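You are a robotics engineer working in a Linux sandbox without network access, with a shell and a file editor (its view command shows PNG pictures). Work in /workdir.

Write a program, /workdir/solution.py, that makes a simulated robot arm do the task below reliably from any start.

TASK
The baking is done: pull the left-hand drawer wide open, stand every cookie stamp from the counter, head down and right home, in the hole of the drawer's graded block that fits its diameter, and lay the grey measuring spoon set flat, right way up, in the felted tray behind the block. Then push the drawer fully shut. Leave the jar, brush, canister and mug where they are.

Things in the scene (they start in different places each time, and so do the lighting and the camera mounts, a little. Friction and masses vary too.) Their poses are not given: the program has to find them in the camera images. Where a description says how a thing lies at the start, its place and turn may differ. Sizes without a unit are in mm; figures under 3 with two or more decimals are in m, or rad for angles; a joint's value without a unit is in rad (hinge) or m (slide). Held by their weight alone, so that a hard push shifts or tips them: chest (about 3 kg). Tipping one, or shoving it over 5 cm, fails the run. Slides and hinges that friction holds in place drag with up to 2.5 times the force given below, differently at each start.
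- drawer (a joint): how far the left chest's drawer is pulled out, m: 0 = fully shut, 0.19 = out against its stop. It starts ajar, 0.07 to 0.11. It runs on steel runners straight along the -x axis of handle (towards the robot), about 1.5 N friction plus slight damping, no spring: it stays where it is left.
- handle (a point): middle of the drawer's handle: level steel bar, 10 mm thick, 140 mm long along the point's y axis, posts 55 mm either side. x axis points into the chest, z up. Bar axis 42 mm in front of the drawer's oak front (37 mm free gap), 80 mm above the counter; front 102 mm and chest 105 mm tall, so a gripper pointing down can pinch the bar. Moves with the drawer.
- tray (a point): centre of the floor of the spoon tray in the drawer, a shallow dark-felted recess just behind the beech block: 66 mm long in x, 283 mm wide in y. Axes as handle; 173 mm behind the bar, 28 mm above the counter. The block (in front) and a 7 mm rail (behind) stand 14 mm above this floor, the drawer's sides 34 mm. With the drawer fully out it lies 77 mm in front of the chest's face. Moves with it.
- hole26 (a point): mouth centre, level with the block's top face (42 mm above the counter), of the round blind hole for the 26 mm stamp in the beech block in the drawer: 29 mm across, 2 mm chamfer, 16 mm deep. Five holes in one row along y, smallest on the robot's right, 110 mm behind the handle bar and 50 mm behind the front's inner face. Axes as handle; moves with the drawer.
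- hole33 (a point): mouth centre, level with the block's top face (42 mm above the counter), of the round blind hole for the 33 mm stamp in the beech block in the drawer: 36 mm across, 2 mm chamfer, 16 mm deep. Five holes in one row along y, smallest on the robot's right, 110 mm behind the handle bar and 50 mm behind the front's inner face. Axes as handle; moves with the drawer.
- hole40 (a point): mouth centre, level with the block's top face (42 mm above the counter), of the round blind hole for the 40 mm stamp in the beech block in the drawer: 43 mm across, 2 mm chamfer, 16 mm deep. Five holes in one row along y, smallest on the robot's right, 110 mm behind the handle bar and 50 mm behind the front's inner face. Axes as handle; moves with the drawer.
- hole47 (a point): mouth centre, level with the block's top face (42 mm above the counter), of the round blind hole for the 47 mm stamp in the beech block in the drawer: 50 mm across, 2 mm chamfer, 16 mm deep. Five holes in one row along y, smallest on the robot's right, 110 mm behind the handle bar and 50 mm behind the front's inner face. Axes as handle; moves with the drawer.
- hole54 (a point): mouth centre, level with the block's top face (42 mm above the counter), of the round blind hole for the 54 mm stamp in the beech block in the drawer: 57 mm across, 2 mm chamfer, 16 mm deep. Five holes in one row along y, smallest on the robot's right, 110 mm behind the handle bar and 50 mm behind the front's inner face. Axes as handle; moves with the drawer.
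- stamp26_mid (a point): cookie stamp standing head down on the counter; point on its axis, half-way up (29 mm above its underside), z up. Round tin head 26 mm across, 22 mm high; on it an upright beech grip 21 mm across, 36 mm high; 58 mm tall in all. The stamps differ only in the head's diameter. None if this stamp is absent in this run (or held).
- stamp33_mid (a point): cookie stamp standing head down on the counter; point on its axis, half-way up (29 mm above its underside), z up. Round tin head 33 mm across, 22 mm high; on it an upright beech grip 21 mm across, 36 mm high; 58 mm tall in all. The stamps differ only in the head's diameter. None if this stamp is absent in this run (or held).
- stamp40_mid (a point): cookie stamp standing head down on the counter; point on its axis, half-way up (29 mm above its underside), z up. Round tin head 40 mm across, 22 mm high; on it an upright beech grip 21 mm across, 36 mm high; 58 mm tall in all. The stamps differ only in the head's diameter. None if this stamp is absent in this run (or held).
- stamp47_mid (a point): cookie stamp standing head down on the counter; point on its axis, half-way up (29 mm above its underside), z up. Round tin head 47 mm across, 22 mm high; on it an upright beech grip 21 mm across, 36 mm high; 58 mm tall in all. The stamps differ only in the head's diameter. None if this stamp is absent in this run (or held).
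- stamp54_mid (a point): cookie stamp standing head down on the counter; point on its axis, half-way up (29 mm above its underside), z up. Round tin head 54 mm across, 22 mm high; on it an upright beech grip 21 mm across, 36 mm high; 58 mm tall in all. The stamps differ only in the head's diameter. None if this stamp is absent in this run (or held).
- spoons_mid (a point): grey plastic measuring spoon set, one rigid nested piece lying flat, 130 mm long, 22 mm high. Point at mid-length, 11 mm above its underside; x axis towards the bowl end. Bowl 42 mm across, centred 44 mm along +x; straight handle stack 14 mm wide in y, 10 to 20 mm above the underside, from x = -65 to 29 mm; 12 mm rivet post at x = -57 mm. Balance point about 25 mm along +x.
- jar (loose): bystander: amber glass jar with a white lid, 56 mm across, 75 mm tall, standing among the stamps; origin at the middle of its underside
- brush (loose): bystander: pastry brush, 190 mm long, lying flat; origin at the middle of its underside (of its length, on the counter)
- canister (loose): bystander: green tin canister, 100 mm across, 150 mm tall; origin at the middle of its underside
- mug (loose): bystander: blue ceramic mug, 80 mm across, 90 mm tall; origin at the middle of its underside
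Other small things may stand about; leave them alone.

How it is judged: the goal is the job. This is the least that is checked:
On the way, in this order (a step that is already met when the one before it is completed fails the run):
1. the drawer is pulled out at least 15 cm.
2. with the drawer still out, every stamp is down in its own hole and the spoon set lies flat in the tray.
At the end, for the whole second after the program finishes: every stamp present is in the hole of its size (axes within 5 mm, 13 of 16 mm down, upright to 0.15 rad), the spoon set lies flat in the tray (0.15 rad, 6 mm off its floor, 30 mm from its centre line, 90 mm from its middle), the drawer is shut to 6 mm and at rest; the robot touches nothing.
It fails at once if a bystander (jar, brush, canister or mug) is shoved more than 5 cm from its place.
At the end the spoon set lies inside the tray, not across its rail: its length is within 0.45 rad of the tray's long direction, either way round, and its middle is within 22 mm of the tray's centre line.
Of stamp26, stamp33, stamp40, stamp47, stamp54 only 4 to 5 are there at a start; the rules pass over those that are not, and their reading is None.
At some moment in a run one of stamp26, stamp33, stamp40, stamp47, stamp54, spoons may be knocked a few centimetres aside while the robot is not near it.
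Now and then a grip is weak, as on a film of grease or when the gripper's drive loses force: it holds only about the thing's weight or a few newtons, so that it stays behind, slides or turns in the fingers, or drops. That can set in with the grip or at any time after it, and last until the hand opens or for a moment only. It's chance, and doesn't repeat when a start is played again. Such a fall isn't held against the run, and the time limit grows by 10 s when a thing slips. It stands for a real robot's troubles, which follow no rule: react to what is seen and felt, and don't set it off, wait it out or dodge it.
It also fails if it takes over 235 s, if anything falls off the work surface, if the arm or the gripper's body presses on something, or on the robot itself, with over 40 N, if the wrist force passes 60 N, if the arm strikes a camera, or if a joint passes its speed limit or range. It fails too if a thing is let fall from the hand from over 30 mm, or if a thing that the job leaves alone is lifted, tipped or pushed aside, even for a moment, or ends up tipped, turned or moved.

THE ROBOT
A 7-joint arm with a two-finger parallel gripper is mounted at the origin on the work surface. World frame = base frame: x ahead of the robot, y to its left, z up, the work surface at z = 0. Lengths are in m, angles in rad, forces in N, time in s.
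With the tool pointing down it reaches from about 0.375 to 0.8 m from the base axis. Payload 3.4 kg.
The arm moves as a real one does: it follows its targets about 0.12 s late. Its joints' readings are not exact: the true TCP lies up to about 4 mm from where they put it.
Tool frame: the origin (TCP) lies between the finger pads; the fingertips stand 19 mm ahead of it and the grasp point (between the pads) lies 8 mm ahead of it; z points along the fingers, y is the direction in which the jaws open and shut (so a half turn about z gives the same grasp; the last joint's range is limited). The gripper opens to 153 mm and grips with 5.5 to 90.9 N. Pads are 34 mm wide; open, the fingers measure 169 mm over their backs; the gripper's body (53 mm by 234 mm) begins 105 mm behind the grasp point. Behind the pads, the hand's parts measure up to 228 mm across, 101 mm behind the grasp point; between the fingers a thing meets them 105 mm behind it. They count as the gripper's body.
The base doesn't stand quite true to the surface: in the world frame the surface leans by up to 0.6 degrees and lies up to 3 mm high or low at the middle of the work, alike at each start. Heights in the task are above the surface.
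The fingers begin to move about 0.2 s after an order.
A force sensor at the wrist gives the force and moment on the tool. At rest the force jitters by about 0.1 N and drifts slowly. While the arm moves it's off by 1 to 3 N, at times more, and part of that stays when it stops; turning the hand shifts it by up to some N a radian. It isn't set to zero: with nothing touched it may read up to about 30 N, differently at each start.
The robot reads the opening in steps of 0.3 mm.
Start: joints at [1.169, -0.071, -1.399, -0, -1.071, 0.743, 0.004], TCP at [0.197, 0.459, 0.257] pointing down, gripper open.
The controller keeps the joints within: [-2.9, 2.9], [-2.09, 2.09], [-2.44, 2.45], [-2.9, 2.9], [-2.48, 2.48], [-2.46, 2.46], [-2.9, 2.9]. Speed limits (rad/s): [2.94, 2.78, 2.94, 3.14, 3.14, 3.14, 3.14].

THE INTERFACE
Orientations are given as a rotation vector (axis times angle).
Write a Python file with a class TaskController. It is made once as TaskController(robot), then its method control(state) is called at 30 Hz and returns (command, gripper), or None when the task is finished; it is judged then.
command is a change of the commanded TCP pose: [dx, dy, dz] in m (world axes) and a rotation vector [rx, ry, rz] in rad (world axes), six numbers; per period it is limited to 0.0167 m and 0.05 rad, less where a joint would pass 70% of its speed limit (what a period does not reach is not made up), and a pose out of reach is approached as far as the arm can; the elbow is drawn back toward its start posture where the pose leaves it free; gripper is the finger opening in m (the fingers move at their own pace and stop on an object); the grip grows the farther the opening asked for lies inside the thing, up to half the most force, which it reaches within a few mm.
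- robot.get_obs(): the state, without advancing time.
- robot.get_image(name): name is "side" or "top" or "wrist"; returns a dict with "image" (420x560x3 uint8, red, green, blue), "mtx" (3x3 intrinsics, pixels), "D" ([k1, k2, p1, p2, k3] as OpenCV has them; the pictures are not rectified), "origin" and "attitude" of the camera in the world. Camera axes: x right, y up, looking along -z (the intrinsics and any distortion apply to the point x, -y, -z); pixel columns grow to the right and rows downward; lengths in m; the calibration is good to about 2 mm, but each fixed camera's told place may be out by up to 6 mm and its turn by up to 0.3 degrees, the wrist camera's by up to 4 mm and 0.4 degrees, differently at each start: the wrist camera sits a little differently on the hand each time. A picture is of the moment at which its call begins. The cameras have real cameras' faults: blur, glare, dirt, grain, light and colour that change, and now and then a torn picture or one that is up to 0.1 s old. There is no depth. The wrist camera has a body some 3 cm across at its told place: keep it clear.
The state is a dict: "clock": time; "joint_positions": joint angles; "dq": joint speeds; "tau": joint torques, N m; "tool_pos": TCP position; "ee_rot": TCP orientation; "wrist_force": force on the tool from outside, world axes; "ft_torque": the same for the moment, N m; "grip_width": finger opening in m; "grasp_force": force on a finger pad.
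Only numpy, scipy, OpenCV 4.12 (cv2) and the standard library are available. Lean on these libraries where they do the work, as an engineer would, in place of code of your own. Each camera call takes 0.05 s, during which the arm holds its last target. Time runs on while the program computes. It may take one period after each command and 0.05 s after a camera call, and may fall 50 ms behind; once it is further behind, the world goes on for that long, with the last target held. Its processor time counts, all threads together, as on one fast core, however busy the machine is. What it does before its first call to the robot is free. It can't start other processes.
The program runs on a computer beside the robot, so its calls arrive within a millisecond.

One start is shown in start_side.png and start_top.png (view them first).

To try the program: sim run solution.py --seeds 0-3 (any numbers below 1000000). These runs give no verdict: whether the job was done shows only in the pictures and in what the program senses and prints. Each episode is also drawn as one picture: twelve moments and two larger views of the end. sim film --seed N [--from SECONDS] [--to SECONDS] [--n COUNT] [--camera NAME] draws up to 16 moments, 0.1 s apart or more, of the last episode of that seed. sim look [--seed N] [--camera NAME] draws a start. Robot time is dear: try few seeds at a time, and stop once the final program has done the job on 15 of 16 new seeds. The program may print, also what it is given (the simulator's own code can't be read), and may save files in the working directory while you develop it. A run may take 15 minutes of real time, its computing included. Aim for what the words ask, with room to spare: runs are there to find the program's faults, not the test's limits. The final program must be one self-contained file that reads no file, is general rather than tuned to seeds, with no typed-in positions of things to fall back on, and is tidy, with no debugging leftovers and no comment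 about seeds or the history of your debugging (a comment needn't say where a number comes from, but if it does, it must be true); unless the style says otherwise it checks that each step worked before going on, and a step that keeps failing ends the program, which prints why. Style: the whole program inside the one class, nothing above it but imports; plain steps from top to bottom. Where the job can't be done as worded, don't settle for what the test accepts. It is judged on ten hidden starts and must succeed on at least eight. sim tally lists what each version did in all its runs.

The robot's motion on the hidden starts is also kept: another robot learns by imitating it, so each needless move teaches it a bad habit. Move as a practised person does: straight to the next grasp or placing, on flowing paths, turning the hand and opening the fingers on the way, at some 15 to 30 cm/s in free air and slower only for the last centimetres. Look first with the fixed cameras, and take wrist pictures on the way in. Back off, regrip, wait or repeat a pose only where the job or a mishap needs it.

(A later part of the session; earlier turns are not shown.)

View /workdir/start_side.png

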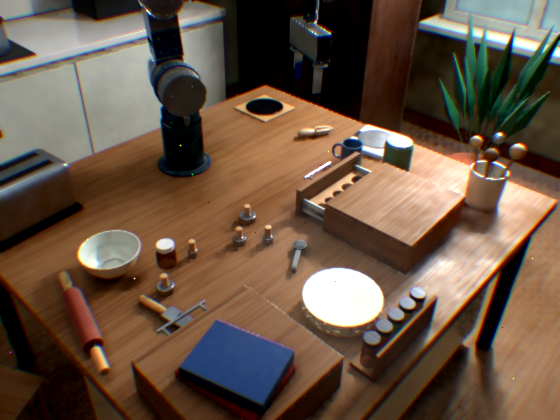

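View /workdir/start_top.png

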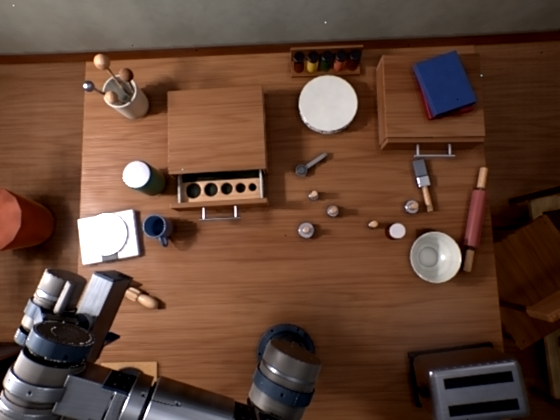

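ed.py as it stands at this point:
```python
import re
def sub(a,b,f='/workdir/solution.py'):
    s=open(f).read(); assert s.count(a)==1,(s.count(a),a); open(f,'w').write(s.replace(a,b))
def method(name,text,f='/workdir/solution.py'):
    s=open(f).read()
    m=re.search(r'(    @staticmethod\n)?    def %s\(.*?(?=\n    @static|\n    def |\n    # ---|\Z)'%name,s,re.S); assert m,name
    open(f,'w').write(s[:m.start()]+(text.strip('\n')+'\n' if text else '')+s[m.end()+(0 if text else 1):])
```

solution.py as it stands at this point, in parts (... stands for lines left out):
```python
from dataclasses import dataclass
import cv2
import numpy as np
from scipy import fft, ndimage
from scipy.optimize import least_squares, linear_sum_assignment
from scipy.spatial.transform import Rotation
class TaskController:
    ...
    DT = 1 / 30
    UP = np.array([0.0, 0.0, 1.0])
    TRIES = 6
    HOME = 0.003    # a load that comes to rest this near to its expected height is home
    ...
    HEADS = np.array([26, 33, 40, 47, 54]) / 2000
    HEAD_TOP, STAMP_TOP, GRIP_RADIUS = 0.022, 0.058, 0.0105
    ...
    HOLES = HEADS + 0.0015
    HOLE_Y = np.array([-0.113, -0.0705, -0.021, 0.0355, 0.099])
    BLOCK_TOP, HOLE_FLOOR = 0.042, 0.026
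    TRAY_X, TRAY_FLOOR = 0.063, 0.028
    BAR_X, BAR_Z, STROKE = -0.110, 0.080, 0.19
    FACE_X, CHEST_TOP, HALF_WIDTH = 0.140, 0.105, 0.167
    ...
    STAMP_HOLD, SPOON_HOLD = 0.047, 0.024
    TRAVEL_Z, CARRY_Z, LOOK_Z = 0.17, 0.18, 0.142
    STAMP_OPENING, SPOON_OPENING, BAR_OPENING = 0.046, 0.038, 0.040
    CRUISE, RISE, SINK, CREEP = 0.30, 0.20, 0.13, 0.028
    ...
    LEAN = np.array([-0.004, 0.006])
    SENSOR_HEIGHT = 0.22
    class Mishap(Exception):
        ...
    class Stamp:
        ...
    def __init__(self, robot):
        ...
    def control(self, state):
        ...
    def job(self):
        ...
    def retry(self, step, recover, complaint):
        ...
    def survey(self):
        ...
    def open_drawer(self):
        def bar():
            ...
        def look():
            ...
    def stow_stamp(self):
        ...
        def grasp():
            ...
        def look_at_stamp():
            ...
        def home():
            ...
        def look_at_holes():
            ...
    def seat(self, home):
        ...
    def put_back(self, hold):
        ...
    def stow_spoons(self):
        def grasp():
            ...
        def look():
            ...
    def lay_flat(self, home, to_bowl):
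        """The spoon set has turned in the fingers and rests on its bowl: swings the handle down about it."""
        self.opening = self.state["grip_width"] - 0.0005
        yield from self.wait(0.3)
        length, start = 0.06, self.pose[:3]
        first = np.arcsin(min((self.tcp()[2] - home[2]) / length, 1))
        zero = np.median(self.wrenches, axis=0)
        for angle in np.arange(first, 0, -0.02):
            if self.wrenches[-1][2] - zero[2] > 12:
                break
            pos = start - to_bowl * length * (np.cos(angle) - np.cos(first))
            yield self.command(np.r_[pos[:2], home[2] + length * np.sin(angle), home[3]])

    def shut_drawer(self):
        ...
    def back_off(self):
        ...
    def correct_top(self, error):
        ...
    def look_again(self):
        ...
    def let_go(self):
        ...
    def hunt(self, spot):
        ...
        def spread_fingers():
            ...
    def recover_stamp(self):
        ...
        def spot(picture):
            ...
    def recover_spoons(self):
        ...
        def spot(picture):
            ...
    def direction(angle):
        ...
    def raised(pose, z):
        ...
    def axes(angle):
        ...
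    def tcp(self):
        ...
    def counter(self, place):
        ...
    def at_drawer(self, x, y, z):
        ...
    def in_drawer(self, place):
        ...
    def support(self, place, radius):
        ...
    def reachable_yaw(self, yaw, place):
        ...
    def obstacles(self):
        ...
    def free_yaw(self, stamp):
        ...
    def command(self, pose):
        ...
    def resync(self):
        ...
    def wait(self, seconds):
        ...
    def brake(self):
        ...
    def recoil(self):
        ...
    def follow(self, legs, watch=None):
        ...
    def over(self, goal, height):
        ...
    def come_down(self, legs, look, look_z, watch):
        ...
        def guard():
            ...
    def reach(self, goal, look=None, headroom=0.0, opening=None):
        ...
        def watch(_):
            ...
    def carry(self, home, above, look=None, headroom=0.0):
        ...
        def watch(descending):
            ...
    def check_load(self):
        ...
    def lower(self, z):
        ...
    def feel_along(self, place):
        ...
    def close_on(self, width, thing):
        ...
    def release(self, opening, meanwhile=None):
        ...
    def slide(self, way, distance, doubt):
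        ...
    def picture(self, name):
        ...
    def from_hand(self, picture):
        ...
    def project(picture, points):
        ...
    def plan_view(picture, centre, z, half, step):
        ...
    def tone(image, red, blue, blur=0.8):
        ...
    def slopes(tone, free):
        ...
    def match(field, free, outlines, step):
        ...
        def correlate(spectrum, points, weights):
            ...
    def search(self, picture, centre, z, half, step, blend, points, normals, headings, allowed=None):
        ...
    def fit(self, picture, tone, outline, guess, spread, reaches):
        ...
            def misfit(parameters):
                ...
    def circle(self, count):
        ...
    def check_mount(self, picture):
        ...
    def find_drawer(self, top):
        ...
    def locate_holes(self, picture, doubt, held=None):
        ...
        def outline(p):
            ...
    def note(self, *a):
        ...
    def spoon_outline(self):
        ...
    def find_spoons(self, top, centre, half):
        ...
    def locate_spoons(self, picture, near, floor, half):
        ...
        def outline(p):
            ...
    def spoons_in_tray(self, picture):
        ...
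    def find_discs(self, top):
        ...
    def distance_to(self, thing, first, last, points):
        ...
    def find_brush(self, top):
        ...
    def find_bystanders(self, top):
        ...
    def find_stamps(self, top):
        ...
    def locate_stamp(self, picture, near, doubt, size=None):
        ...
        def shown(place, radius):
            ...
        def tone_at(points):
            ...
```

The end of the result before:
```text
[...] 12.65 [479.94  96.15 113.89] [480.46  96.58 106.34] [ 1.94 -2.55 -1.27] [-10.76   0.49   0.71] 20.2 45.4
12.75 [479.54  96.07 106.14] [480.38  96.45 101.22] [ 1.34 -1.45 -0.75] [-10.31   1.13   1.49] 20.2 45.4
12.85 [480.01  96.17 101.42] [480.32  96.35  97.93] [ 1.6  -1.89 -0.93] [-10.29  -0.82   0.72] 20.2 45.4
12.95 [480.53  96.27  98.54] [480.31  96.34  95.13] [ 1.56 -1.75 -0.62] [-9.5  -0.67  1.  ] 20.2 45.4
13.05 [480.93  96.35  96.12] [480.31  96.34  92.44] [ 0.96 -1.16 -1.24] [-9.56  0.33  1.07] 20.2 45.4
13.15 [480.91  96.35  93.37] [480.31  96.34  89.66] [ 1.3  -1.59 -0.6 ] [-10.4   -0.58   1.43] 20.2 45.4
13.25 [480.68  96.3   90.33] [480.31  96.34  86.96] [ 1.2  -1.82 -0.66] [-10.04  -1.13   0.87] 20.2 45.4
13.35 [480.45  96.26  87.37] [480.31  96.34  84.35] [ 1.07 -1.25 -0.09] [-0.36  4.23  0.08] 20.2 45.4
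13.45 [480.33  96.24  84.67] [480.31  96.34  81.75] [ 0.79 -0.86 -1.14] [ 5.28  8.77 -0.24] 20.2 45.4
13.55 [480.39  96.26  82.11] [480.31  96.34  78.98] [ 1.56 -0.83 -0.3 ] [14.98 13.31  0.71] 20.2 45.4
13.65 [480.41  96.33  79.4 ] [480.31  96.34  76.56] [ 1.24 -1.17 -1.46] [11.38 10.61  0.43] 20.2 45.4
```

```bash
cd /workdir; cp solution.py noted.py; python3 - <<'E'
from ed import *
import re
sub('self.opening = self.state["grip_width"] - 0.0005','self.opening = self.state["grip_width"]    # a light grip, in which it can turn')
method('note','')
s=open('solution.py').read()
s=re.sub(r'\n *self\.note\(.*','',s)
open('solution.py','w').write(s)
E
awk 'length>120{print FILENAME": "FNR": "length}' solution.py; wc -l solution.py; sed -n 1,420p solution.py
```

```bash
cd /workdir; sed -n '421,$p' solution.py
```

```text
solution.py: 814: 125
solution.py: 865: 130
solution.py: 964: 121
973 solution.py
from dataclasses import dataclass

import cv2
import numpy as np
from scipy import fft, ndimage
from scipy.optimize import least_squares, linear_sum_assignment
from scipy.spatial.transform import Rotation


class TaskController:
    """Opens the drawer, stows the cookie stamps and the spoon set, and shuts the drawer.

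    The job is a generator: every `yield` hands one command to the robot.
    The hand always points down, so its pose is x, y, z and yaw.
    """

    DT = 1 / 30
    UP = np.array([0.0, 0.0, 1.0])
    TRIES = 6
    HOME = 0.003    # a load that comes to rest this near to its expected height is home

    # Stamps: head radii, heights of the head's top and of the grip's top, and the grip's radius.
    HEADS = np.array([26, 33, 40, 47, 54]) / 2000
    HEAD_TOP, STAMP_TOP, GRIP_RADIUS = 0.022, 0.058, 0.0105

    # Drawer: x and y count from the middle of the row of holes, heights from the counter.
    HOLES = HEADS + 0.0015
    HOLE_Y = np.array([-0.113, -0.0705, -0.021, 0.0355, 0.099])
    BLOCK_TOP, HOLE_FLOOR = 0.042, 0.026
    TRAY_X, TRAY_FLOOR = 0.063, 0.028
    BAR_X, BAR_Z, STROKE = -0.110, 0.080, 0.19
    FACE_X, CHEST_TOP, HALF_WIDTH = 0.140, 0.105, 0.167

    # Hand: TCP heights above a thing's underside and above the counter, openings, speeds.
    STAMP_HOLD, SPOON_HOLD = 0.047, 0.024
    TRAVEL_Z, CARRY_Z, LOOK_Z = 0.17, 0.18, 0.142
    STAMP_OPENING, SPOON_OPENING, BAR_OPENING = 0.046, 0.038, 0.040
    CRUISE, RISE, SINK, CREEP = 0.30, 0.20, 0.13, 0.028

    # The robot's cell, measured by touch: the counter's rise per metre along x and y,
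    # and the force sensor's height above the TCP.
    LEAN = np.array([-0.004, 0.006])
    SENSOR_HEIGHT = 0.22

    class Mishap(Exception):
        """A step went wrong in a way that another try may mend."""

    @dataclass
    class Stamp:
        place: np.ndarray   # x, y, and the height above the counter of what it stands on
        radius: float
        size: int = None    # number of its hole, once the wrist camera has measured it

    def __init__(self, robot):
        cv2.setNumThreads(1)
        self.robot = robot
        self.state = robot.get_obs()
        x_axis = Rotation.from_rotvec(self.state["ee_rot"]).apply([1, 0, 0])
        self.pose = np.r_[self.tcp(), np.arctan2(x_axis[1], x_axis[0])]   # as commanded
        self.step = np.zeros(4)       # the latest change of it
        self.opening = self.state["grip_width"]
        self.wrenches = []            # the latest wrist forces and moments
        self.mount = None             # told pose of the wrist camera in the tool frame
        self.mount_errors = []        # how far the wrist camera misplaces things along the jaws
        self.top_error = None         # how far the top camera misplaces things
        self.row = None               # the drawer: middle of the row of holes, at counter height
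        self.row_out = None           # the same point with the drawer against its stop
        self.heading = 0.0            # direction into the chest
        self.stamps = []              # still to be stowed
        self.stowed = set()           # numbers of the holes that are filled
        self.spoons = None            # x, y, heading
        self.spoon_floor = 0.0        # height of what the spoon set lies on
        self.jar = self.brush = None
        self.clutter = None           # points that the fingers keep away from
        self.steps = self.job()

    def control(self, state):
        self.state = state
        self.wrenches = self.wrenches[-5:] + [np.r_[state["wrist_force"], state["ft_torque"]]]
        try:
            if np.linalg.norm(self.tcp() - self.pose[:3]) > 0.08:
                raise RuntimeError("the arm does not follow its commands")
            return next(self.steps, None)
        except RuntimeError as why:
            print(f"Stopped at {state['clock']:.1f} s: {why}.")
            return None

    # ------------------------------------------------------------------ the job

    def job(self):
        self.survey()
        yield from self.retry(self.open_drawer, self.let_go, "the drawer does not open")
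        while self.stamps:
            # Smallest first: the empty holes then stay in the wrist camera's view.
            self.stamps.sort(key=lambda stamp: stamp.radius)
            yield from self.retry(self.stow_stamp, self.recover_stamp, "a stamp does not get into its hole")
        if len(self.stowed) < 4:
            raise RuntimeError(f"only {len(self.stowed)} stamps were found")
        yield from self.retry(self.stow_spoons, self.recover_spoons, "the spoon set does not get into the tray")
        yield from self.retry(self.shut_drawer, self.back_off, "the drawer does not shut")
        print(f"Done: {len(self.stowed)} stamps and the spoon set are in the shut drawer.")

    def retry(self, step, recover, complaint):
        """Repeats a step until it works, or until its recovery returns True: nothing is left to do."""
        for _ in range(self.TRIES):
            try:
                return (yield from step())
            except self.Mishap as mishap:
                print(f"{self.state['clock']:.1f} s: {mishap}.")
            yield from self.brake()
            if (yield from recover()):
                return None
        raise RuntimeError(complaint)

    def survey(self):
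        top = self.picture("top")
        self.find_drawer(top)
        self.spoons = self.find_spoons(top, (0.55, -0.17), 0.3)
        if self.spoons is None:
            raise RuntimeError("the spoon set is not to be seen")
        self.find_bystanders(top)
        self.stamps = self.find_stamps(top)
        self.check_mount(self.picture("wrist"))

    def open_drawer(self):
        def bar():
            return self.at_drawer(self.BAR_X, 0, self.BAR_Z + 0.006)

        def look():
            expected = self.row
            if not self.locate_holes(self.picture("wrist"), 0.012):
                raise self.Mishap("the wrist camera does not see the holes")
            if self.top_error is None:
                self.correct_top((expected - self.row) * [1, 1, 0])
            return bar()

        self.opening = self.BAR_OPENING
        yield from self.reach(bar(), look, headroom=0.025)
        yield from self.close_on(0.010, "the handle")

        inward = self.direction(self.heading)
        start, width = self.tcp(), self.state["grip_width"]
        yield from self.slide(-inward, (self.row - self.row_out) @ inward, 0.012)
        # A weak grip lets the bar stay behind by half of what the fingers give.
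        self.row = self.row + inward * ((self.tcp() - start) @ inward + (self.state["grip_width"] - width) / 2)
        yield from self.release(0.034)
        self.locate_holes(self.picture("wrist"), 0.006)
        if (self.row - self.row_out) @ inward > 0.012:
            raise self.Mishap("the drawer did not come out to its stop")
        self.row_out = self.row

    def stow_stamp(self):
        stamp = self.stamps[0]
        yaw, room = self.free_yaw(stamp)
        headroom = 0.02 if room < 0.012 else 0.0

        def grasp():
            return np.r_[stamp.place[:2], self.counter(stamp.place) + stamp.place[2] + self.STAMP_HOLD, yaw]

        def look_at_stamp():
            picture = self.picture("wrist")
            self.check_mount(picture)
            seen = self.locate_stamp(picture, stamp.place, 0.06, stamp.size)
            if seen is None:
                raise self.Mishap("the stamp is not where it was")
            stamp.place, stamp.radius, stamp.size = seen.place, seen.radius, seen.size
            return grasp()

        # Pick it up, noting where it sits between the pads.
        self.opening = self.STAMP_OPENING if room > 0.006 else self.STAMP_OPENING - 0.012
        yield from self.reach(grasp(), look_at_stamp, headroom)
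        self.opening = 0.0
        yield from self.wait(0.1)
        again = self.locate_stamp(self.picture("wrist"), stamp.place, 0.008, stamp.size) or stamp
        yield from self.close_on(2 * self.GRIP_RADIUS, "the stamp")
        # An old picture and glare both draw a stamp towards the camera, so the farther sighting counts.
        along_pads = max((seen.place - self.tcp()) @ self.direction(yaw) for seen in (stamp, again))
        hold = self.tcp()[2] - self.counter(stamp.place) - stamp.place[2]

        def home():
            return self.at_drawer(0, self.HOLE_Y[stamp.size] + along_pads, self.HOLE_FLOOR + hold)

        def look_at_holes():
            self.locate_holes(self.picture("wrist"), 0.003, stamp.size)
            return home()

        # Carry it over its hole, lower it in and let go.
        yield from self.carry(home(), 0.025, look_at_holes, headroom)
        yield from self.seat(home())
        self.stowed.add(stamp.size)
        self.stamps.pop(0)
        yield from self.release(0.040, self.look_again)

    def seat(self, home):
        """Lowers a stamp to the floor of its hole, feeling around for the mouth if it meets the rim."""
        spots = list(home[:2] + np.r_[0.0026 * self.circle(6), 0.005 * self.circle(12)][:, :2])
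        for _ in range(7):
            touch = yield from self.lower(home[2])
            if touch is None:
                return
            wanted = self.pose[:2] - 0.0026 * touch / np.linalg.norm(touch)
            spot = spots.pop(np.linalg.norm(spots - wanted, axis=1).argmin())
            if (yield from self.feel_along(spot)):
                # It is between the hole's walls already, having slid down in the fingers.
                yield from self.follow([(self.raised(home, self.pose[2]), self.CREEP)])
                yield from self.lower(self.pose[2] - 0.004)
                return
        yield from self.put_back(self.pose[2] - 0.004 - self.BLOCK_TOP)
        raise self.Mishap("the stamp did not find its hole")

    def put_back(self, hold):
        """Stands the stamp where it came from, to be taken anew."""
        stamp = self.stamps[0]
        pose = np.r_[stamp.place[:2], self.counter(stamp.place) + stamp.place[2] + hold, self.free_yaw(stamp)[0]]
        yield from self.carry(pose, 0.02)
        yield from self.lower(pose[2] - 0.012)

    def stow_spoons(self):
        def grasp():
            # Across the handle, as near to the balance point as the bowl allows.
            place = self.spoons[:2] + 0.002 * self.direction(self.spoons[2])[:2]
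            turn = (self.spoons[2] - yaw + np.pi / 2) % np.pi - np.pi / 2
            return np.r_[place, self.counter(place) + self.spoon_floor + self.SPOON_HOLD, yaw + turn]

        def look():
            spoons = self.locate_spoons(self.picture("wrist"), self.spoons, self.spoon_floor, 0.13)
            if spoons is None:
                raise self.Mishap("the spoon set is not where it was")
            self.spoons = spoons
            return grasp()

        yaw = self.reachable_yaw(self.spoons[2], self.spoons)
        self.opening = self.SPOON_OPENING
        yield from self.reach(grasp(), look)
        yield from self.close_on(0.014, "the spoon set")
        hold = self.tcp()[2] - self.counter(self.spoons) - self.spoon_floor
        to_bowl = np.sign(np.cos(self.spoons[2] - self.pose[3])) * self.direction(self.heading - np.pi / 2)

        home = self.at_drawer(self.TRAY_X, 0, self.TRAY_FLOOR + hold)
        yield from self.carry(home, 0.008)
        yield from self.lower(home[2])
        if self.tcp()[2] > home[2] + 0.008:
            yield from self.lay_flat(home, to_bowl)
        yield from self.release(0.034)
        if not self.spoons_in_tray(self.picture("wrist")):
            raise self.Mishap("the spoon set does not lie right in the tray")

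    def lay_flat(self, home, to_bowl):
        """The spoon set has turned in the fingers and rests on its bowl: swings the handle down about it."""
        self.opening = self.state["grip_width"]    # a light grip, in which it can turn
        yield from self.wait(0.3)
        length, start = 0.06, self.pose[:3]
        first = np.arcsin(min((self.tcp()[2] - home[2]) / length, 1))
        zero = np.median(self.wrenches, axis=0)
        for angle in np.arange(first, 0, -0.02):
            if self.wrenches[-1][2] - zero[2] > 12:
                break
            pos = start - to_bowl * length * (np.cos(angle) - np.cos(first))
            yield self.command(np.r_[pos[:2], home[2] + length * np.sin(angle), home[3]])

    def shut_drawer(self):
        inward = self.direction(self.heading)
        gap = 0.013
        yield from self.reach(self.at_drawer(self.BAR_X - 0.015 - gap, 0, self.BAR_Z + 0.006), opening=0.004)
        start = self.tcp()
        shut = yield from self.slide(inward, gap + self.STROKE - (self.row - self.row_out) @ inward, 0.005)
        self.row = self.row + inward * max((self.tcp() - start) @ inward - gap, 0)
        if not shut:
            raise self.Mishap("the drawer did not meet the chest where it should")
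        yield from self.back_off()

    def back_off(self):
        clear = self.pose - np.r_[0.025 * self.direction(self.heading), 0]
        yield from self.follow([(clear, self.SINK), (self.raised(clear, 0.14), self.RISE)])

    # ------------------------------------------------------------------ keeping track of things

    def correct_top(self, error):
        """Takes the top camera's error, known once the wrist camera has seen the drawer, out of all it saw."""
        self.top_error = error
        for stamp in self.stamps:
            stamp.place -= error
        for place in (self.spoons, self.jar, self.brush, self.row_out):
            place -= error
        self.clutter -= error[:2]

    def look_again(self):
        """Follows things that have been knocked aside, and notes a stamp that was overlooked."""
        top = self.picture("top")
        if not self.stamps:
            spoons = self.find_spoons(top, self.spoons, 0.14)
            self.spoons = self.spoons if spoons is None else spoons
        if len(self.stowed) == 5:
            self.stamps = []
        elif not self.stamps:
            self.stamps = self.find_stamps(top)
        else:
            fresh = self.find_stamps(top)
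            costs = np.array([[np.linalg.norm(old.place - new.place) + 4 * abs(old.radius - new.radius)
                               for new in fresh] for old in self.stamps])
            for i, j in zip(*linear_sum_assignment(np.minimum(costs, 0.1))):
                if costs[i, j] < 0.1:
                    self.stamps[i].place = fresh[j].place

    def let_go(self):
        yield from self.release(max(self.state["grip_width"], self.BAR_OPENING))
        yield from self.wait(0.15)
        self.resync()

    def hunt(self, spot):
        """Looks for a lost thing from here, from higher up, then from over the drawer, until spot() sees it."""
        def spread_fingers():
            if self.tcp()[2] > 0.14:
                self.opening = 0.14

        yield from self.let_go()
        if spot(self.picture("wrist")):
            return True
        for lookout in (self.raised(self.pose, 0.22), self.at_drawer(0.04, 0.02, 0.22)):
            yield from self.follow([(lookout, self.CRUISE)], spread_fingers)
            yield from self.wait(0.15)
            if spot(self.picture("wrist")):
                return True
        return False

    def recover_stamp(self):
        """Finds the stamp again. True if there turns out to be none."""
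        stamp = self.stamps[0]

        def spot(picture):
            for floor in (0.0, self.HOLE_FLOOR, self.BLOCK_TOP):
                seen = self.locate_stamp(picture, np.r_[self.tcp()[:2], floor], 0.15, stamp.size)
                if seen is not None and abs(self.support(seen.place, seen.radius) - floor) < 0.005:
                    seen.place[2] = self.support(seen.place, seen.radius)
                    self.stamps[0] = seen
                    return True
            return False

        if (yield from self.hunt(spot)):
            return False
        for seen in self.find_stamps(self.picture("top")):
            if all(np.linalg.norm(seen.place - other.place) > 0.02 for other in self.stamps):
                stamp.place = seen.place
                return False
        if stamp.size is not None:
            raise RuntimeError("a stamp has fallen over or is lost")
        self.stamps.pop(0)
        return True

    def recover_spoons(self):
        """Finds the spoon set again. True if it lies right in the tray."""
        stowed = False

        def spot(picture):
            nonlocal stowed
            stowed = self.spoons_in_tray(picture)
            for floor in () if stowed else (0.0, self.TRAY_FLOOR):
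                spoons = self.locate_spoons(picture, self.tcp(), floor, 0.18)
                if spoons is not None and (self.support(spoons, 0.021) > 0) == (floor > 0):
                    self.spoons, self.spoon_floor = spoons, floor
                    return True
            return stowed

        if not (yield from self.hunt(spot)):
            self.spoons, self.spoon_floor = self.find_spoons(self.picture("top"), (0.55, -0.17), 0.3), 0.0
            if self.spoons is None:
                raise RuntimeError("the spoon set is lost")
        return stowed

    # ------------------------------------------------------------------ places and poses

    @staticmethod
    def direction(angle):
        return np.stack([np.cos(angle), np.sin(angle), np.zeros_like(angle)], -1)

    @staticmethod
    def raised(pose, z):
        return np.r_[pose[:2], z, pose[3]]

    @staticmethod
    def axes(angle):
        """The x and y axes, as columns, of a frame turned by this angle."""
        return Rotation.from_euler("z", angle).as_matrix()[:2, :2]

    def tcp(self):
        return np.array(self.state["tool_pos"])

    def counter(self, place):
        """How much higher the counter lies here than under the row of holes."""
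        return (place[:2] - self.row[:2]) @ self.LEAN

    def at_drawer(self, x, y, z):
        """Pose at a point of the drawer: jaws along its travel, camera towards the larger holes."""
        place = self.row[:2] + self.axes(self.heading) @ [x, y]
        return np.r_[place, z + self.counter(place), self.heading - np.pi / 2]

    def in_drawer(self, place):
        """A place's x and y in the drawer's frame."""
        return (place[:2] - self.row[:2]) @ self.axes(self.heading)

    def support(self, place, radius):
        """The height on which a round thing rests at this place."""
        x, y = self.in_drawer(place)
        if abs(y) > 0.15 or not -0.05 < x < self.FACE_X:
            return 0.0
        if (np.hypot(x, y - self.HOLE_Y) + radius < self.HOLES + 0.003).any():
            return self.HOLE_FLOOR
        return self.BLOCK_TOP if x < 0.03 else self.TRAY_FLOOR

    def reachable_yaw(self, yaw, place):
        """Of the two equal grasps, the one nearer to the drawer's that the last joint can reach."""
        most = min(self.heading, np.arctan2(place[1], place[0]) - 0.5)
        return most - (most - yaw) % np.pi

    def obstacles(self):
        """Points on everything that the fingers could strike when they take the next stamp."""
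        ring = self.circle(24)[:, :2]
        drawer = [(x, y) for x in (-0.068, -0.05, self.FACE_X) for y in np.arange(-1, 1.01, 0.02) * self.HALF_WIDTH]
        drawer += [(x, y) for x in np.arange(-0.05, self.FACE_X, 0.003) for y in (-0.152, -0.142, 0.142, 0.152)]
        drawer += [(x, -self.HALF_WIDTH) for x in np.r_[-0.068:-0.049:0.003, self.FACE_X:0.3:0.003]]
```

```text
        drawer += [point for size in self.stowed for point in 0.012 * ring + [0, self.HOLE_Y[size]]]
        return np.concatenate([self.row[:2] + drawer @ self.axes(self.heading).T, self.clutter,
                               self.jar[:2] + 0.029 * ring,
                               *[other.place[:2] + 0.012 * ring for other in self.stamps[1:]]])

    def free_yaw(self, stamp):
        """The grasp that turns the hand least while the fingers clear the neighbours, and their room."""
        near = self.obstacles() - stamp.place[:2]
        near = near[np.linalg.norm(near, axis=1) > stamp.radius]
        options = []
        for turn in np.linspace(-np.pi / 2, np.pi / 2, 25):
            yaw = self.reachable_yaw(self.heading - np.pi / 2 + turn, stamp.place)
            beyond = abs(near @ self.axes(yaw)) - [0.017, self.STAMP_OPENING / 2 + 0.012]
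            room = (np.linalg.norm(np.maximum(beyond, 0), axis=1) + np.minimum(beyond.max(axis=1), 0)).min()
            options.append((min(room, 0.012) - 0.002 * abs(yaw - self.heading + np.pi / 2), yaw, room))
        return max(options)[1:]

    # ------------------------------------------------------------------ moving

    def command(self, pose):
        """One period's order towards a pose, within what the robot accepts."""
        step = pose - self.pose
        self.step = step / max(1, np.linalg.norm(step[:3]) / 0.016, abs(step[3]) / 0.048)
        self.pose = self.pose + self.step
        return np.r_[self.step[:3], 0, 0, self.step[3]], self.opening

    def resync(self):
        """With the arm at rest: takes over its position if a part of a command has gone missing."""
        if np.linalg.norm(self.tcp() - self.pose[:3]) > 0.004:
            self.pose = np.r_[self.tcp(), self.pose[3]]

    def wait(self, seconds):
        for _ in range(round(seconds / self.DT)):
            yield self.command(self.pose)

    def brake(self):
        while abs(self.step).max() > 0.0005:
            yield self.command(self.pose + 0.7 * self.step)

    def recoil(self):
        """Takes the pressure off something that the hand has come down on."""
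        yield self.command(self.raised(self.pose, self.tcp()[2] + 0.002))
        yield from self.wait(0.25)

    def follow(self, legs, watch=None):
        """Runs through (pose, speed) legs without stopping between them.

        The path is averaged over one period of the arm's ringing, which also rounds its corners.
        watch() is called every period: it may return a new last pose, or True to break off.
        """
        poses = np.array([self.pose] + [pose for pose, _ in legs])
        spans = [max(np.linalg.norm(leg[:3]) / speed, abs(leg[3]) / 1.2, 1e-3)
                 for leg, (_, speed) in zip(np.diff(poses, axis=0), legs)]
        times = np.arange(-0.3, sum(spans) + 0.31, 0.01)
        path = np.stack([np.interp(times, np.r_[0, np.cumsum(spans)], axis) for axis in poses.T], 1)
        for width in (49, 11):
            path = ndimage.uniform_filter1d(path, width, axis=0, mode="nearest")
        times += self.state["clock"] - times[0] - self.DT
        while True:
            now = self.state["clock"]
            yield self.command(np.array([np.interp(now, times, axis) for axis in path.T]))
            if now >= times[-1] and np.allclose(self.pose, path[-1]):
                return
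            news = watch() if watch else None
            if news is True:
                return
            if news is not None:
                share = np.clip((times - now) / np.clip(times[-1] - now, 0.1, 0.55), 0, 1)
                path += np.outer(share ** 2 * (3 - 2 * share), news - path[-1])

    def over(self, goal, height):
        """The legs that rise clear of everything and cross to above the goal."""
        if np.linalg.norm((goal - self.pose)[:2]) < 0.015 and abs(goal[3] - self.pose[3]) < 0.2:
            height = max(self.pose[2], goal[2] + 0.07)
        legs = [(self.raised(goal, height), self.CRUISE)]
        if self.pose[2] < height - 0.01:
            legs.insert(0, (self.raised(self.pose, height), self.RISE))
        return legs

    def come_down(self, legs, look, look_z, watch):
        """Follows legs that end in a descent, letting look() correct the last pose on the way down.

        Returns False if the hand came down on something.
        """
        goal, zero, pressed = legs[-1][0], None, False

        def guard():
            nonlocal zero, pressed
            if zero is not None:
                pressed = self.wrenches[-1][2] - zero[2] > 8
                return pressed or watch(True)
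            if self.tcp()[2] < look_z and self.step[2] < -1e-4 and np.linalg.norm((self.tcp() - goal[:3])[:2]) < 0.02:
                zero = np.median(self.wrenches, axis=0)
                exact = look() if look else goal
                if np.linalg.norm((exact - goal)[:3]) > 0.025 or abs(exact[3] - goal[3]) > 0.3:
                    raise self.Mishap("the thing has moved")
                return exact
            return watch(False)

        yield from self.follow(legs, guard)
        if pressed:
            yield from self.recoil()
        return not pressed

    def reach(self, goal, look=None, headroom=0.0, opening=None):
        """Takes the empty hand to a grasp, setting the fingers once they are clear."""
        def watch(_):
            if opening is not None and self.tcp()[2] > 0.11:
                self.opening = opening

        legs = self.over(goal, self.TRAVEL_Z + headroom) + [(goal, self.SINK)]
        if not (yield from self.come_down(legs, look, self.LOOK_Z + headroom, watch)):
            raise self.Mishap("the fingers landed on something")

    def carry(self, home, above, look=None, headroom=0.0):
        """Takes the load to just above its place, arriving slowly."""
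        def watch(descending):
            self.check_load()
            return True if descending and self.pose[2] < home[2] + above else None

        legs = self.over(home, self.CARRY_Z + headroom)
        legs += [(self.raised(home, home[2] + above + 0.008), self.SINK), (home, self.CREEP)]
        yield from self.come_down(legs, look, 0.15, watch)

    def check_load(self):
        if self.state["grip_width"] < 0.008:
            raise self.Mishap("the load slipped out of the fingers")

    def lower(self, z):
        """Lowers the load to this TCP height, giving way to sideways forces.

        If it comes to rest well above, returns where it rests, seen from the tool's axis.
        """
        zero, resting = np.median(self.wrenches, axis=0), 0
        for _ in range(150):
            self.check_load()
            wrench = np.mean(self.wrenches[-2:], axis=0) - zero
            short = self.tcp()[2] - z
            resting = resting + 1 if wrench[2] > 2.5 else 0
            if short < 0.001 or (resting and short < self.HOME):
                break
            if resting > 12:
                force, moment = np.split(np.mean(self.wrenches[-4:], axis=0) - zero, 2)
                moment -= np.cross([0, 0, -self.SENSOR_HEIGHT - self.STAMP_HOLD], force)
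                return np.array([-moment[1], moment[0]]) / force[2]
            give = 0.0001 * (wrench[:2] - np.clip(wrench[:2], -1.2, 1.2))
            sink = np.clip(5 * (self.pose[2] - z), 0.008, self.CREEP) * np.clip(1 - wrench[2] / 5, -0.5, 1)
            yield self.command(self.pose + np.r_[give, -sink * self.DT, 0])
        return None

    def feel_along(self, place):
        """Lifts the load a little and shifts it gently. True if it meets a wall on the way."""
        yield self.command(self.raised(self.pose, self.tcp()[2] + 0.0035))
        yield from self.wait(0.35)
        zero = np.median(self.wrenches[-3:], axis=0)
        start = self.pose[:2]
        distance = np.linalg.norm(place - start) + 1e-6
        for gone in np.arange(0, distance + 0.003, 0.0005):
            self.check_load()
            if (np.mean(self.wrenches[-2:], axis=0) - zero)[:2] @ (start - place) > 2.5 * distance:
                return True
            yield self.command(np.r_[start + (place - start) * min(gone / distance, 1), self.pose[2:]])
        return False

    def close_on(self, width, thing):
        """Shuts the fingers and checks that they hold something of about this width."""
        self.opening = 0.0
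        for _ in range(24):
            yield from self.wait(self.DT)
            if self.state["grasp_force"] > 20:
                break
        yield from self.wait(self.DT)
        self.resync()
        if abs(self.state["grip_width"] - width) > 0.004:
            raise self.Mishap(f"the fingers missed {thing}")

    def release(self, opening, meanwhile=None):
        self.opening = opening
        yield from self.wait(self.DT)
        if meanwhile is not None:
            meanwhile()
        for _ in range(30):
            if self.state["grip_width"] > opening - 0.008:
                break
            yield from self.wait(self.DT)

    def slide(self, way, distance, doubt):
        """Moves the drawer briskly, then gently up to a stop about this far away. True if it met one there.

        The chest itself slides under a few newtons more, so the stop is felt as a small rise of the drag.
        """
        start, zero, speed, drags = self.pose[:3], np.median(self.wrenches, axis=0), 0.0, []
        for _ in range(300):
            force = (self.wrenches[-1] - zero)[:3]
            drags.append(-force @ way)
            rise = min(drags[-3:]) - min(np.median(drags[-20:]), 5.5)
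            left = distance - (self.tcp() - start) @ way
            if rise > (2.5 if left < doubt else 10.0):
                yield self.command(self.pose + np.r_[way * ((self.tcp() - self.pose[:3]) @ way), 0])
                return left < doubt
            if left < -doubt - 0.006:
                break
            free = distance - doubt - 0.003 - (self.pose[:3] - start) @ way
            speed = min(speed + 0.012, 0.18, np.sqrt(self.CREEP ** 2 + 0.6 * max(free, 0)))
            sideways = force + drags[-1] * way
            give = 0.00005 * (sideways - np.clip(sideways, -3, 3))
            yield self.command(self.pose + np.r_[way * speed * self.DT + give, 0])
        return False

    # ------------------------------------------------------------------ pictures

    def picture(self, name):
        """A picture with its camera's pose (OpenCV axes) and a mask of what the hand leaves free."""
        shot = self.robot.get_image(name)
        self.state = self.robot.get_obs()
        axes = Rotation.from_rotvec(shot["attitude"]).as_matrix() * [1, -1, -1]
        picture = {"image": shot["image"], "K": np.array(shot["mtx"]), "D": np.array(shot["D"]),
                   "origin": np.array(shot["origin"]), "axes": axes,
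                   "free": np.ones(shot["image"].shape[:2], np.uint8)}
        if name == "top" and self.top_error is not None:
            picture["origin"] -= self.top_error
        if name == "wrist":
            if self.mount is None:
                to_tool = Rotation.from_rotvec(self.state["ee_rot"]).as_matrix().T
                self.mount = (to_tool @ (picture["origin"] - self.tcp()), to_tool @ axes)
            error = np.median(self.mount_errors) if self.mount_errors else 0.0
            picture["origin"] -= error * axes @ self.mount[1][1]
            picture["free"][315:] = 0
            half = self.state["grip_width"] / 2
            for side in (-1, 1):
                finger = [[x, side * (half + y) + error, z] for x in (-0.022, 0.02)
                          for y, z in ((-0.002, 0.019), (0.011, 0.019), (-0.002, -0.09), (0.022, -0.09))]
                outline = self.project(self.from_hand(picture), np.array(finger))
                cv2.fillConvexPoly(picture["free"], cv2.convexHull(outline.astype(np.int32)), 0)
        return picture

    def from_hand(self, picture):
        """The same wrist picture, for points given in the tool frame."""
        return dict(picture, origin=self.mount[0], axes=self.mount[1], free=np.ones_like(picture["free"]))

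    @staticmethod
    def project(picture, points):
        local = (points - picture["origin"]) @ picture["axes"]
        return cv2.projectPoints(local, np.zeros(3), np.zeros(3), picture["K"], picture["D"])[0][:, 0]

    @staticmethod
    def plan_view(picture, centre, z, half, step):
        """The picture laid onto a level plane: columns along x, rows along y. Also returns the grid's corner."""
        count = 2 * round(half / step) + 1
        corner = np.array(centre[:2]) - step * (count // 2)
        rays = picture["axes"].T @ np.c_[[step, 0, 0], [0, step, 0], np.r_[corner, z] - picture["origin"]]
        maps = cv2.initUndistortRectifyMap(picture["K"], picture["D"], np.linalg.inv(rays), np.eye(3),
                                           (count, count), cv2.CV_32FC1)
        image = cv2.remap(picture["image"], *maps, cv2.INTER_CUBIC, borderMode=cv2.BORDER_REPLICATE)
        return image, cv2.remap(picture["free"], *maps, cv2.INTER_NEAREST), corner

    @staticmethod
    def tone(image, red, blue, blur=0.8):
        """A blend of the logarithms of red and blue. Wood is red; tin, plastic and felt are not."""
        logs = np.log(cv2.GaussianBlur(image.astype(np.float32), (0, 0), blur) + 15)
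        return red * logs[..., 0] + blue * logs[..., 2]

    @staticmethod
    def slopes(tone, free):
        """Downhill directions of a tone as complex numbers: length 1 at clear edges, less at faint ones."""
        along_y, along_x = np.gradient(-tone)
        field = along_x + 1j * along_y
        noise = 2.5 * np.median(abs(field[free > 0])) + 1e-4 if free.any() else 1.0
        return field * free / np.hypot(abs(field), noise)

    @staticmethod
    def match(field, free, outlines, step):
        """For each outline (points, normals) and cell, how well it agrees with the slopes there (1 at best).

        Up to half of an outline may be hidden without lowering its score.
        """
        margin = int(max(abs(points[:, :2]).max() for points, _ in outlines) / step) + 1
        shape = [fft.next_fast_len(len(field) + margin)] * 2
        spectra = [fft.fft2(layer.astype(np.complex64), shape) for layer in (field, free)]

        def correlate(spectrum, points, weights):
            template = np.zeros(shape, np.complex64)
            np.add.at(template, tuple(np.rint(points[:, 1::-1] / step).astype(int).T), weights / len(points))
            return fft.ifft2(spectrum * fft.fft2(template).conj()).real[:len(field), :len(field)]

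        scores = np.array([correlate(spectra[0], points, normals @ [1, 1j, 0]) for points, normals in outlines])
        if free.all():
            return scores
        return scores / np.maximum([correlate(spectra[1], points, 1.0) for points, _ in outlines], 0.5)

    def search(self, picture, centre, z, half, step, blend, points, normals, headings, allowed=None):
        """The best score, and x, y and heading, of a level outline within a square.

        allowed(x, y) narrows the search to a part of the drawer.
< truncated lines 295-313 >
...s = best = np.array(guess, float)
        spread = np.array(spread)
        for reach in reaches:
            points, tangents = outline(best)
            pixels = self.project(picture, points)
            along = self.project(picture, points + 1e-4 * tangents) - pixels
            normals = along[:, ::-1] * [-1, 1] / np.linalg.norm(along, axis=1, keepdims=True)
            offsets = np.arange(-reach, reach + 0.1, 0.25)
            probes = (pixels[:, None] + normals[:, None] * offsets[:, None]).T[::-1]
            falls = -np.gradient(ndimage.map_coordinates(tone, probes, order=1, mode="nearest"), axis=0)
            falls *= ndimage.map_coordinates(picture["free"], probes, order=0)
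            strength = falls.max(axis=0)
            used = ndimage.map_coordinates(picture["free"], pixels.T[::-1], order=0) > 0
            if used.sum() < 8:
                return guess, 0
            used &= strength > max(0.25 * np.percentile(strength[used], 75), 1e-4)
            weights = np.maximum(falls - 0.6 * strength, 0) + 1e-12
            weights *= abs(offsets[:, None] - offsets[falls.argmax(axis=0)]) < 2.5
            edges = pixels + normals * (offsets @ weights / weights.sum(axis=0))[:, None]

            def misfit(parameters):
                gaps = ((self.project(picture, outline(parameters)[0]) - edges) * normals).sum(axis=1)
                return np.r_[gaps[used], (parameters - guess) / spread]

            result = least_squares(misfit, best, loss="cauchy", f_scale=max(0.5, reach / 5),
                                   x_scale=spread, max_nfev=6)
            best = result.x
        return best, int((abs(result.fun[:used.sum()]) < 1.0).sum())

    def circle(self, count):
        """Outward normals around a level circle."""
        return self.direction(np.linspace(0, 2 * np.pi, count, endpoint=False))

    # ------------------------------------------------------------------ finding things

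    def check_mount(self, picture):
        """Measures, on the blue pads, how far the wrist camera misplaces things along the jaws."""
        half = self.state["grip_width"] / 2
        points, tangents = [], []
        for side in (-1, 1):
            points += [[x, side * half, 0.013] for x in np.linspace(-0.013, 0.012, 12)]
            points += [[0.015, side * half, z] for z in np.linspace(0.010, -0.012, 12)]
            tangents += [[-side, 0, 0]] * 12 + [[0, 0, side]] * 12
        points, tangents = np.array(points), np.array(tangents)
        shift, support = self.fit(self.from_hand(picture), self.tone(picture["image"], -1, 1),
                                  lambda p: (points + p, tangents), np.zeros(3), [0.004] * 3, (12, 5, 3))
        if support > 30:
            self.mount_errors.append(shift[1] - 0.0004)    # one pad's studs shift the outline a little

    def find_drawer(self, top):
        """Finds the row of five dark holes in the top picture."""
        normals = np.tile(self.circle(40), (5, 1))
        points = normals * np.repeat(self.HOLES, 40)[:, None] + np.outer(np.repeat(self.HOLE_Y, 40), [0, 1, 0])
        score, pose = self.search(top, (0.58, 0.2), self.BLOCK_TOP - 0.004, 0.28, 0.003, (-1, 0),
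                                  points, normals, np.arange(-0.24, 0.25, 0.02))
        if score < 0.45:
            raise RuntimeError("the drawer's block is not to be seen")
        self.row, self.heading = np.r_[pose[:2], 0.0], pose[2]

        # The chest's face is where the drawer's dark inside gives way to the oak top.
        outs = np.arange(0.06, 0.12, 0.001)
        across = np.outer(np.linspace(-0.13, 0.13, 40), self.direction(self.heading + np.pi / 2))
        lines = [self.at_drawer(self.FACE_X - self.STROKE + out, 0, self.CHEST_TOP)[:3] + across for out in outs]
        tones = ndimage.map_coordinates(self.tone(top["image"], 1, 0, 0.5),
                                        self.project(top, np.concatenate(lines)).T[::-1], order=1)
        out = outs[ndimage.gaussian_filter1d(tones.reshape(len(outs), -1).mean(axis=1), 2, order=1).argmax()]
        self.row_out = self.row - (self.STROKE - out) * self.direction(self.heading)

    def locate_holes(self, picture, doubt, held=None):
        """Refines the drawer's pose on the dark floors of the empty holes in a wrist picture."""
        empty = [i for i in range(5) if i not in self.stowed and (held is None or i > held)]
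        if not empty:
            return False
        normals = np.tile(self.circle(32), (len(empty), 1))
        radii, ys = np.repeat(self.HOLES[empty], 32), np.repeat(self.HOLE_Y[empty], 32)
        # The floor is bounded by the mouth on the camera's side and by the wall's foot opposite.
        to_camera = picture["origin"] - self.row - np.outer(ys, self.direction(self.heading + np.pi / 2))
        heights = np.where((normals * to_camera).sum(axis=1) > radii, self.BLOCK_TOP - 0.002, self.HOLE_FLOOR)
        tangents = np.cross(self.UP, normals)

        def outline(p):
            centres = p[:3] + np.outer(ys, self.direction(p[3] + np.pi / 2)) + np.outer(heights + ys * self.LEAN[1], self.UP)
            return centres + normals * (radii + p[4])[:, None], tangents

        spread = [doubt, doubt, 0.004 if len(empty) > 1 else 0.0005, 2 * doubt if len(empty) > 1 else 0.001, 0.0005]
        pose, support = self.fit(picture, self.tone(picture["image"], -1, 0), outline,
                                 [*self.row, self.heading, 0], spread, (doubt * 1400 + 2, 5, 3))
        # A picture that is too old, taken on the way down, shows the block too low.
        if support < min(22 * len(empty), 45) or (held is not None and abs(pose[2] - self.row[2]) > 0.006):
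            return False
        if held is not None:
            pose[2] = (pose[2] + self.row[2]) / 2
        self.row, self.heading = pose[:3], pose[3]
        return True

    def spoon_outline(self):
        """Points and outward normals around the spoon set, seen from above, in its own frame."""
        round_ = self.circle(36)
        round_ = round_[round_[:, 0] > -0.88]
        xs = np.linspace(-0.063, 0.02, 22)
        points = [round_ * 0.021 + [0.044, 0, 0.022], [[x, y, 0.02] for y in (-0.007, 0.007) for x in xs],
                  [[-0.065, y, 0.02] for y in (-0.004, 0, 0.004)]]
        normals = [round_, np.repeat([[0, -1, 0], [0, 1, 0]], len(xs), axis=0), [[-1, 0, 0]] * 3]
        return np.concatenate(points), np.concatenate(normals)

    def find_spoons(self, top, centre, half):
        """The spoon set's x, y and heading in a square of the top picture, or None."""
        score, pose = self.search(top, centre, 0.02, half, 0.003, (-1, 1),
                                  *self.spoon_outline(), np.arange(0, 2 * np.pi, 0.13))
        return pose if score > 0.72 else None

    def locate_spoons(self, picture, near, floor, half):
        """The spoon set's exact x, y and heading in a wrist picture, or None."""
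        blend = (1, 0) if floor else (-1, 1)    # lighter than the felt, greyer than the counter
        z = self.row[2] + self.counter(near) + floor
        points, normals = self.spoon_outline()
        score, guess = self.search(picture, near, z + 0.02, half, 0.0025, blend,
                                   points, normals, np.arange(0, 2 * np.pi, 0.13))

        def outline(p):
            turn = Rotation.from_euler("z", p[2])
            return turn.apply(points) + [p[0], p[1], z], turn.apply(np.cross(self.UP, normals))

        pose, support = self.fit(picture, self.tone(picture["image"], *blend), outline,
                                 guess, [0.005, 0.005, 0.1], (7, 4))
        return pose if score > 0.78 and support >= 20 else None

    def spoons_in_tray(self, picture):
        """True if a wrist picture shows the spoon set lying along the tray."""
        z = self.row[2] + self.TRAY_FLOOR + 0.02
        headings = self.heading + np.add.outer([-np.pi / 2, np.pi / 2], np.arange(-0.3, 0.31, 0.06)).ravel()
        score, pose = self.search(picture, self.at_drawer(self.TRAY_X, 0, 0), z, 0.14, 0.002, (1, 0),
                                  *self.spoon_outline(), headings, lambda x, y: (abs(x - self.TRAY_X) < 0.016) & (abs(y) < 0.075))
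        return score > 0.7

    def find_discs(self, top):
        """Round things that stand free on the counter: (place, radius, how mottled) of each."""
        step = 0.0025
        image, free, corner = self.plan_view(top, (0.5, -0.22), 0.035, 0.3, step)
        tone = self.tone(image, -0.5, 1, 1.0)
        ring, radii = self.circle(64), np.arange(0.0125, 0.031, 0.00175)
        scores = self.match(self.slopes(tone, free), free, [(ring * radius, ring) for radius in radii], step)
        best = scores.max(axis=0)
        discs = []
        for i, j in np.argwhere((best == ndimage.maximum_filter(best, 15)) & (best > 0.72)):
            place, radius = np.r_[corner + step * np.array([j, i]), 0], radii[scores[:, i, j].argmax()]
            if (self.distance_to(self.spoons, -0.06, 0.044, place[:2]) < 0.018
                    or self.distance_to(self.brush, -0.085, 0.085, place[:2]) < 0.018
                    or self.in_drawer(place)[1] > -self.HALF_WIDTH):
                continue
            # A free-standing thing has wood all around it.
            inside, outside = (ndimage.map_coordinates(tone, (ring[:, 1::-1] * r / step + [i, j]).T, order=1)
                               for r in (radius - 0.006, radius + 0.009))
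            contrast = np.median(inside) - ndimage.uniform_filter1d(outside, 5, mode="wrap")
            apart = np.clip(contrast.min() / max(np.median(contrast), 0.02), -1, 1)
            patch = cv2.blur(cv2.getRectSubPix(image, (11, 11), (float(j), float(i))).astype(float), (3, 3))
            mottle = patch.std(axis=(0, 1)).max() / (patch.mean() + 1)
            if best[i, j] + 0.3 * apart > (0.96 if mottle > 0.07 else 1.07):
                discs.append((place, radius, mottle))
        return discs

    def distance_to(self, thing, first, last, points):
        """Distances of points from a stretch of the centre line of a long thing (x, y, heading)."""
        along, across = ((points - thing[:2]) @ self.axes(thing[2])).T
        return np.hypot(along - np.clip(along, first, last), across)

    def find_brush(self, top):
        """The brush's x, y and heading: a broad grey head on a thin pale handle."""
        points, normals = [], []
        for side in (-1, 1):
            points += [[x, side * (0.019 if x > 0 else 0.009), 0] for x in np.linspace(-0.093, 0.093, 32)]
            normals += [[0, side, 0]] * 32
        points += [[0.095, y, 0] for y in np.linspace(-0.016, 0.016, 6)]
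        normals += [[1, 0, 0]] * 6
        score, pose = self.search(top, (0.52, -0.44), 0.015, 0.24, 0.003, (-0.5, 1),
                                  np.array(points), np.array(normals), np.arange(0, 2 * np.pi, 0.08))
        return pose if score > 0.65 else np.zeros(3)

    def find_bystanders(self, top):
        """Notes the jar, whose lid is a plain disc, and all else that is pale and stays put."""
        self.brush = self.find_brush(top)
        discs = self.find_discs(top)
        lids = [disc for disc in discs if disc[1] > 0.025 and disc[2] < 0.06]
        self.jar = min(lids, key=lambda disc: disc[2])[0] if lids else np.zeros(3)
        step = 0.0025
        image, _, corner = self.plan_view(top, (0.5, -0.22), 0.05, 0.3, step)
        grey = self.tone(image, -1, 1)
        points = corner + step * np.indices(grey.shape).T.reshape(-1, 2)
        apart = self.distance_to(self.spoons, -0.06, 0.044, points)
        pale = ndimage.binary_opening(grey > (np.median(grey.ravel()[apart < 0.007]) + np.median(grey)) / 2)
        self.clutter = points[pale.ravel() & (apart > 0.033)]
        for place, radius, _ in discs:
            self.clutter = self.clutter[np.linalg.norm(self.clutter - place[:2], axis=1) > radius + 0.014]

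    def find_stamps(self, top):
        """The stamps that the top picture shows standing on the counter."""
        return [self.Stamp(place, radius) for place, radius, _ in self.find_discs(top)
                if np.linalg.norm(place - self.jar) > 0.025]

    def locate_stamp(self, picture, near, doubt, size=None):
        """The next stamp, standing within `doubt` of a place in a wrist picture, or None."""
        step = 0.001 if doubt < 0.1 else 0.0015
        base = self.row[2] + self.counter(near) + near[2]
        z = base + self.HEAD_TOP
        ring = self.circle(72)
        tone = self.tone(picture["image"], -1, 1)

        def shown(place, radius):
            """Normals of the part of the head's rim that the grip, leaning away from the camera, leaves in view."""
            rise = (self.STAMP_TOP - self.HEAD_TOP) / (picture["origin"][2] - base - self.STAMP_TOP)
            lean = np.r_[(place[:2] - picture["origin"][:2]) * rise, 0]
            return ring[np.linalg.norm(ring * radius - lean, axis=1) > self.GRIP_RADIUS * (1 + rise) + 0.003]

        def tone_at(points):
            return np.median(ndimage.map_coordinates(tone, self.project(picture, points).T[::-1], order=1))

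        sizes = [i for i in range(5) if i not in self.stowed] if size is None else [size]
        image, free, corner = self.plan_view(picture, near, z, doubt + 0.03, step)
        scores = self.match(self.slopes(self.tone(image, -1, 1), free), free,
                            [(shown(near, r) * r, shown(near, r)) for r in self.HEADS[sizes]], step)
        places = corner + step * np.indices(free.shape).T
        away = np.linalg.norm(places - near[:2], axis=2)
        best = scores.max(axis=0) * (away < doubt)
        others = [other.place for other in self.stamps[1:]] + [self.jar]
        others += [self.at_drawer(0, self.HOLE_Y[i], 0) for i in self.stowed]
        for other in others:
            best *= np.linalg.norm(places - other[:2], axis=2) > 0.018
        peaks = np.argwhere((best == ndimage.maximum_filter(best, 15)) & (best > 0.7))
        for i, j in sorted(peaks, key=lambda cell: away[tuple(cell)] - best[tuple(cell)])[:4]:
            radius = self.HEADS[sizes[scores[:, i, j].argmax()]]
            normals = shown(places[i, j], radius)
            head, support = self.fit(picture, tone, lambda p: (normals * p[2] + [*p[:2], z], np.cross(self.UP, normals)),
                                     [*places[i, j], radius], [0.003, 0.003, 0.002 if doubt > 0.01 else 0.0005], (5, 3))
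            # Blur makes a head look a little larger. Of all that is round, only a stamp has wood in the middle,
            # though the smallest has too thin a rim to show the difference.
            measured = int(abs(self.HEADS + 0.0005 - head[2]).argmin())
            wood = (tone_at(normals * (radius - 0.002) + [*head[:2], z])
                    - tone_at(ring * 0.004 + [*head[:2], base + self.STAMP_TOP]))
            if support >= 15 and measured in sizes and wood > (0.03 if measured else -0.04):
                return self.Stamp(np.r_[head[:2], near[2]], self.HEADS[measured], measured)
        return None
```

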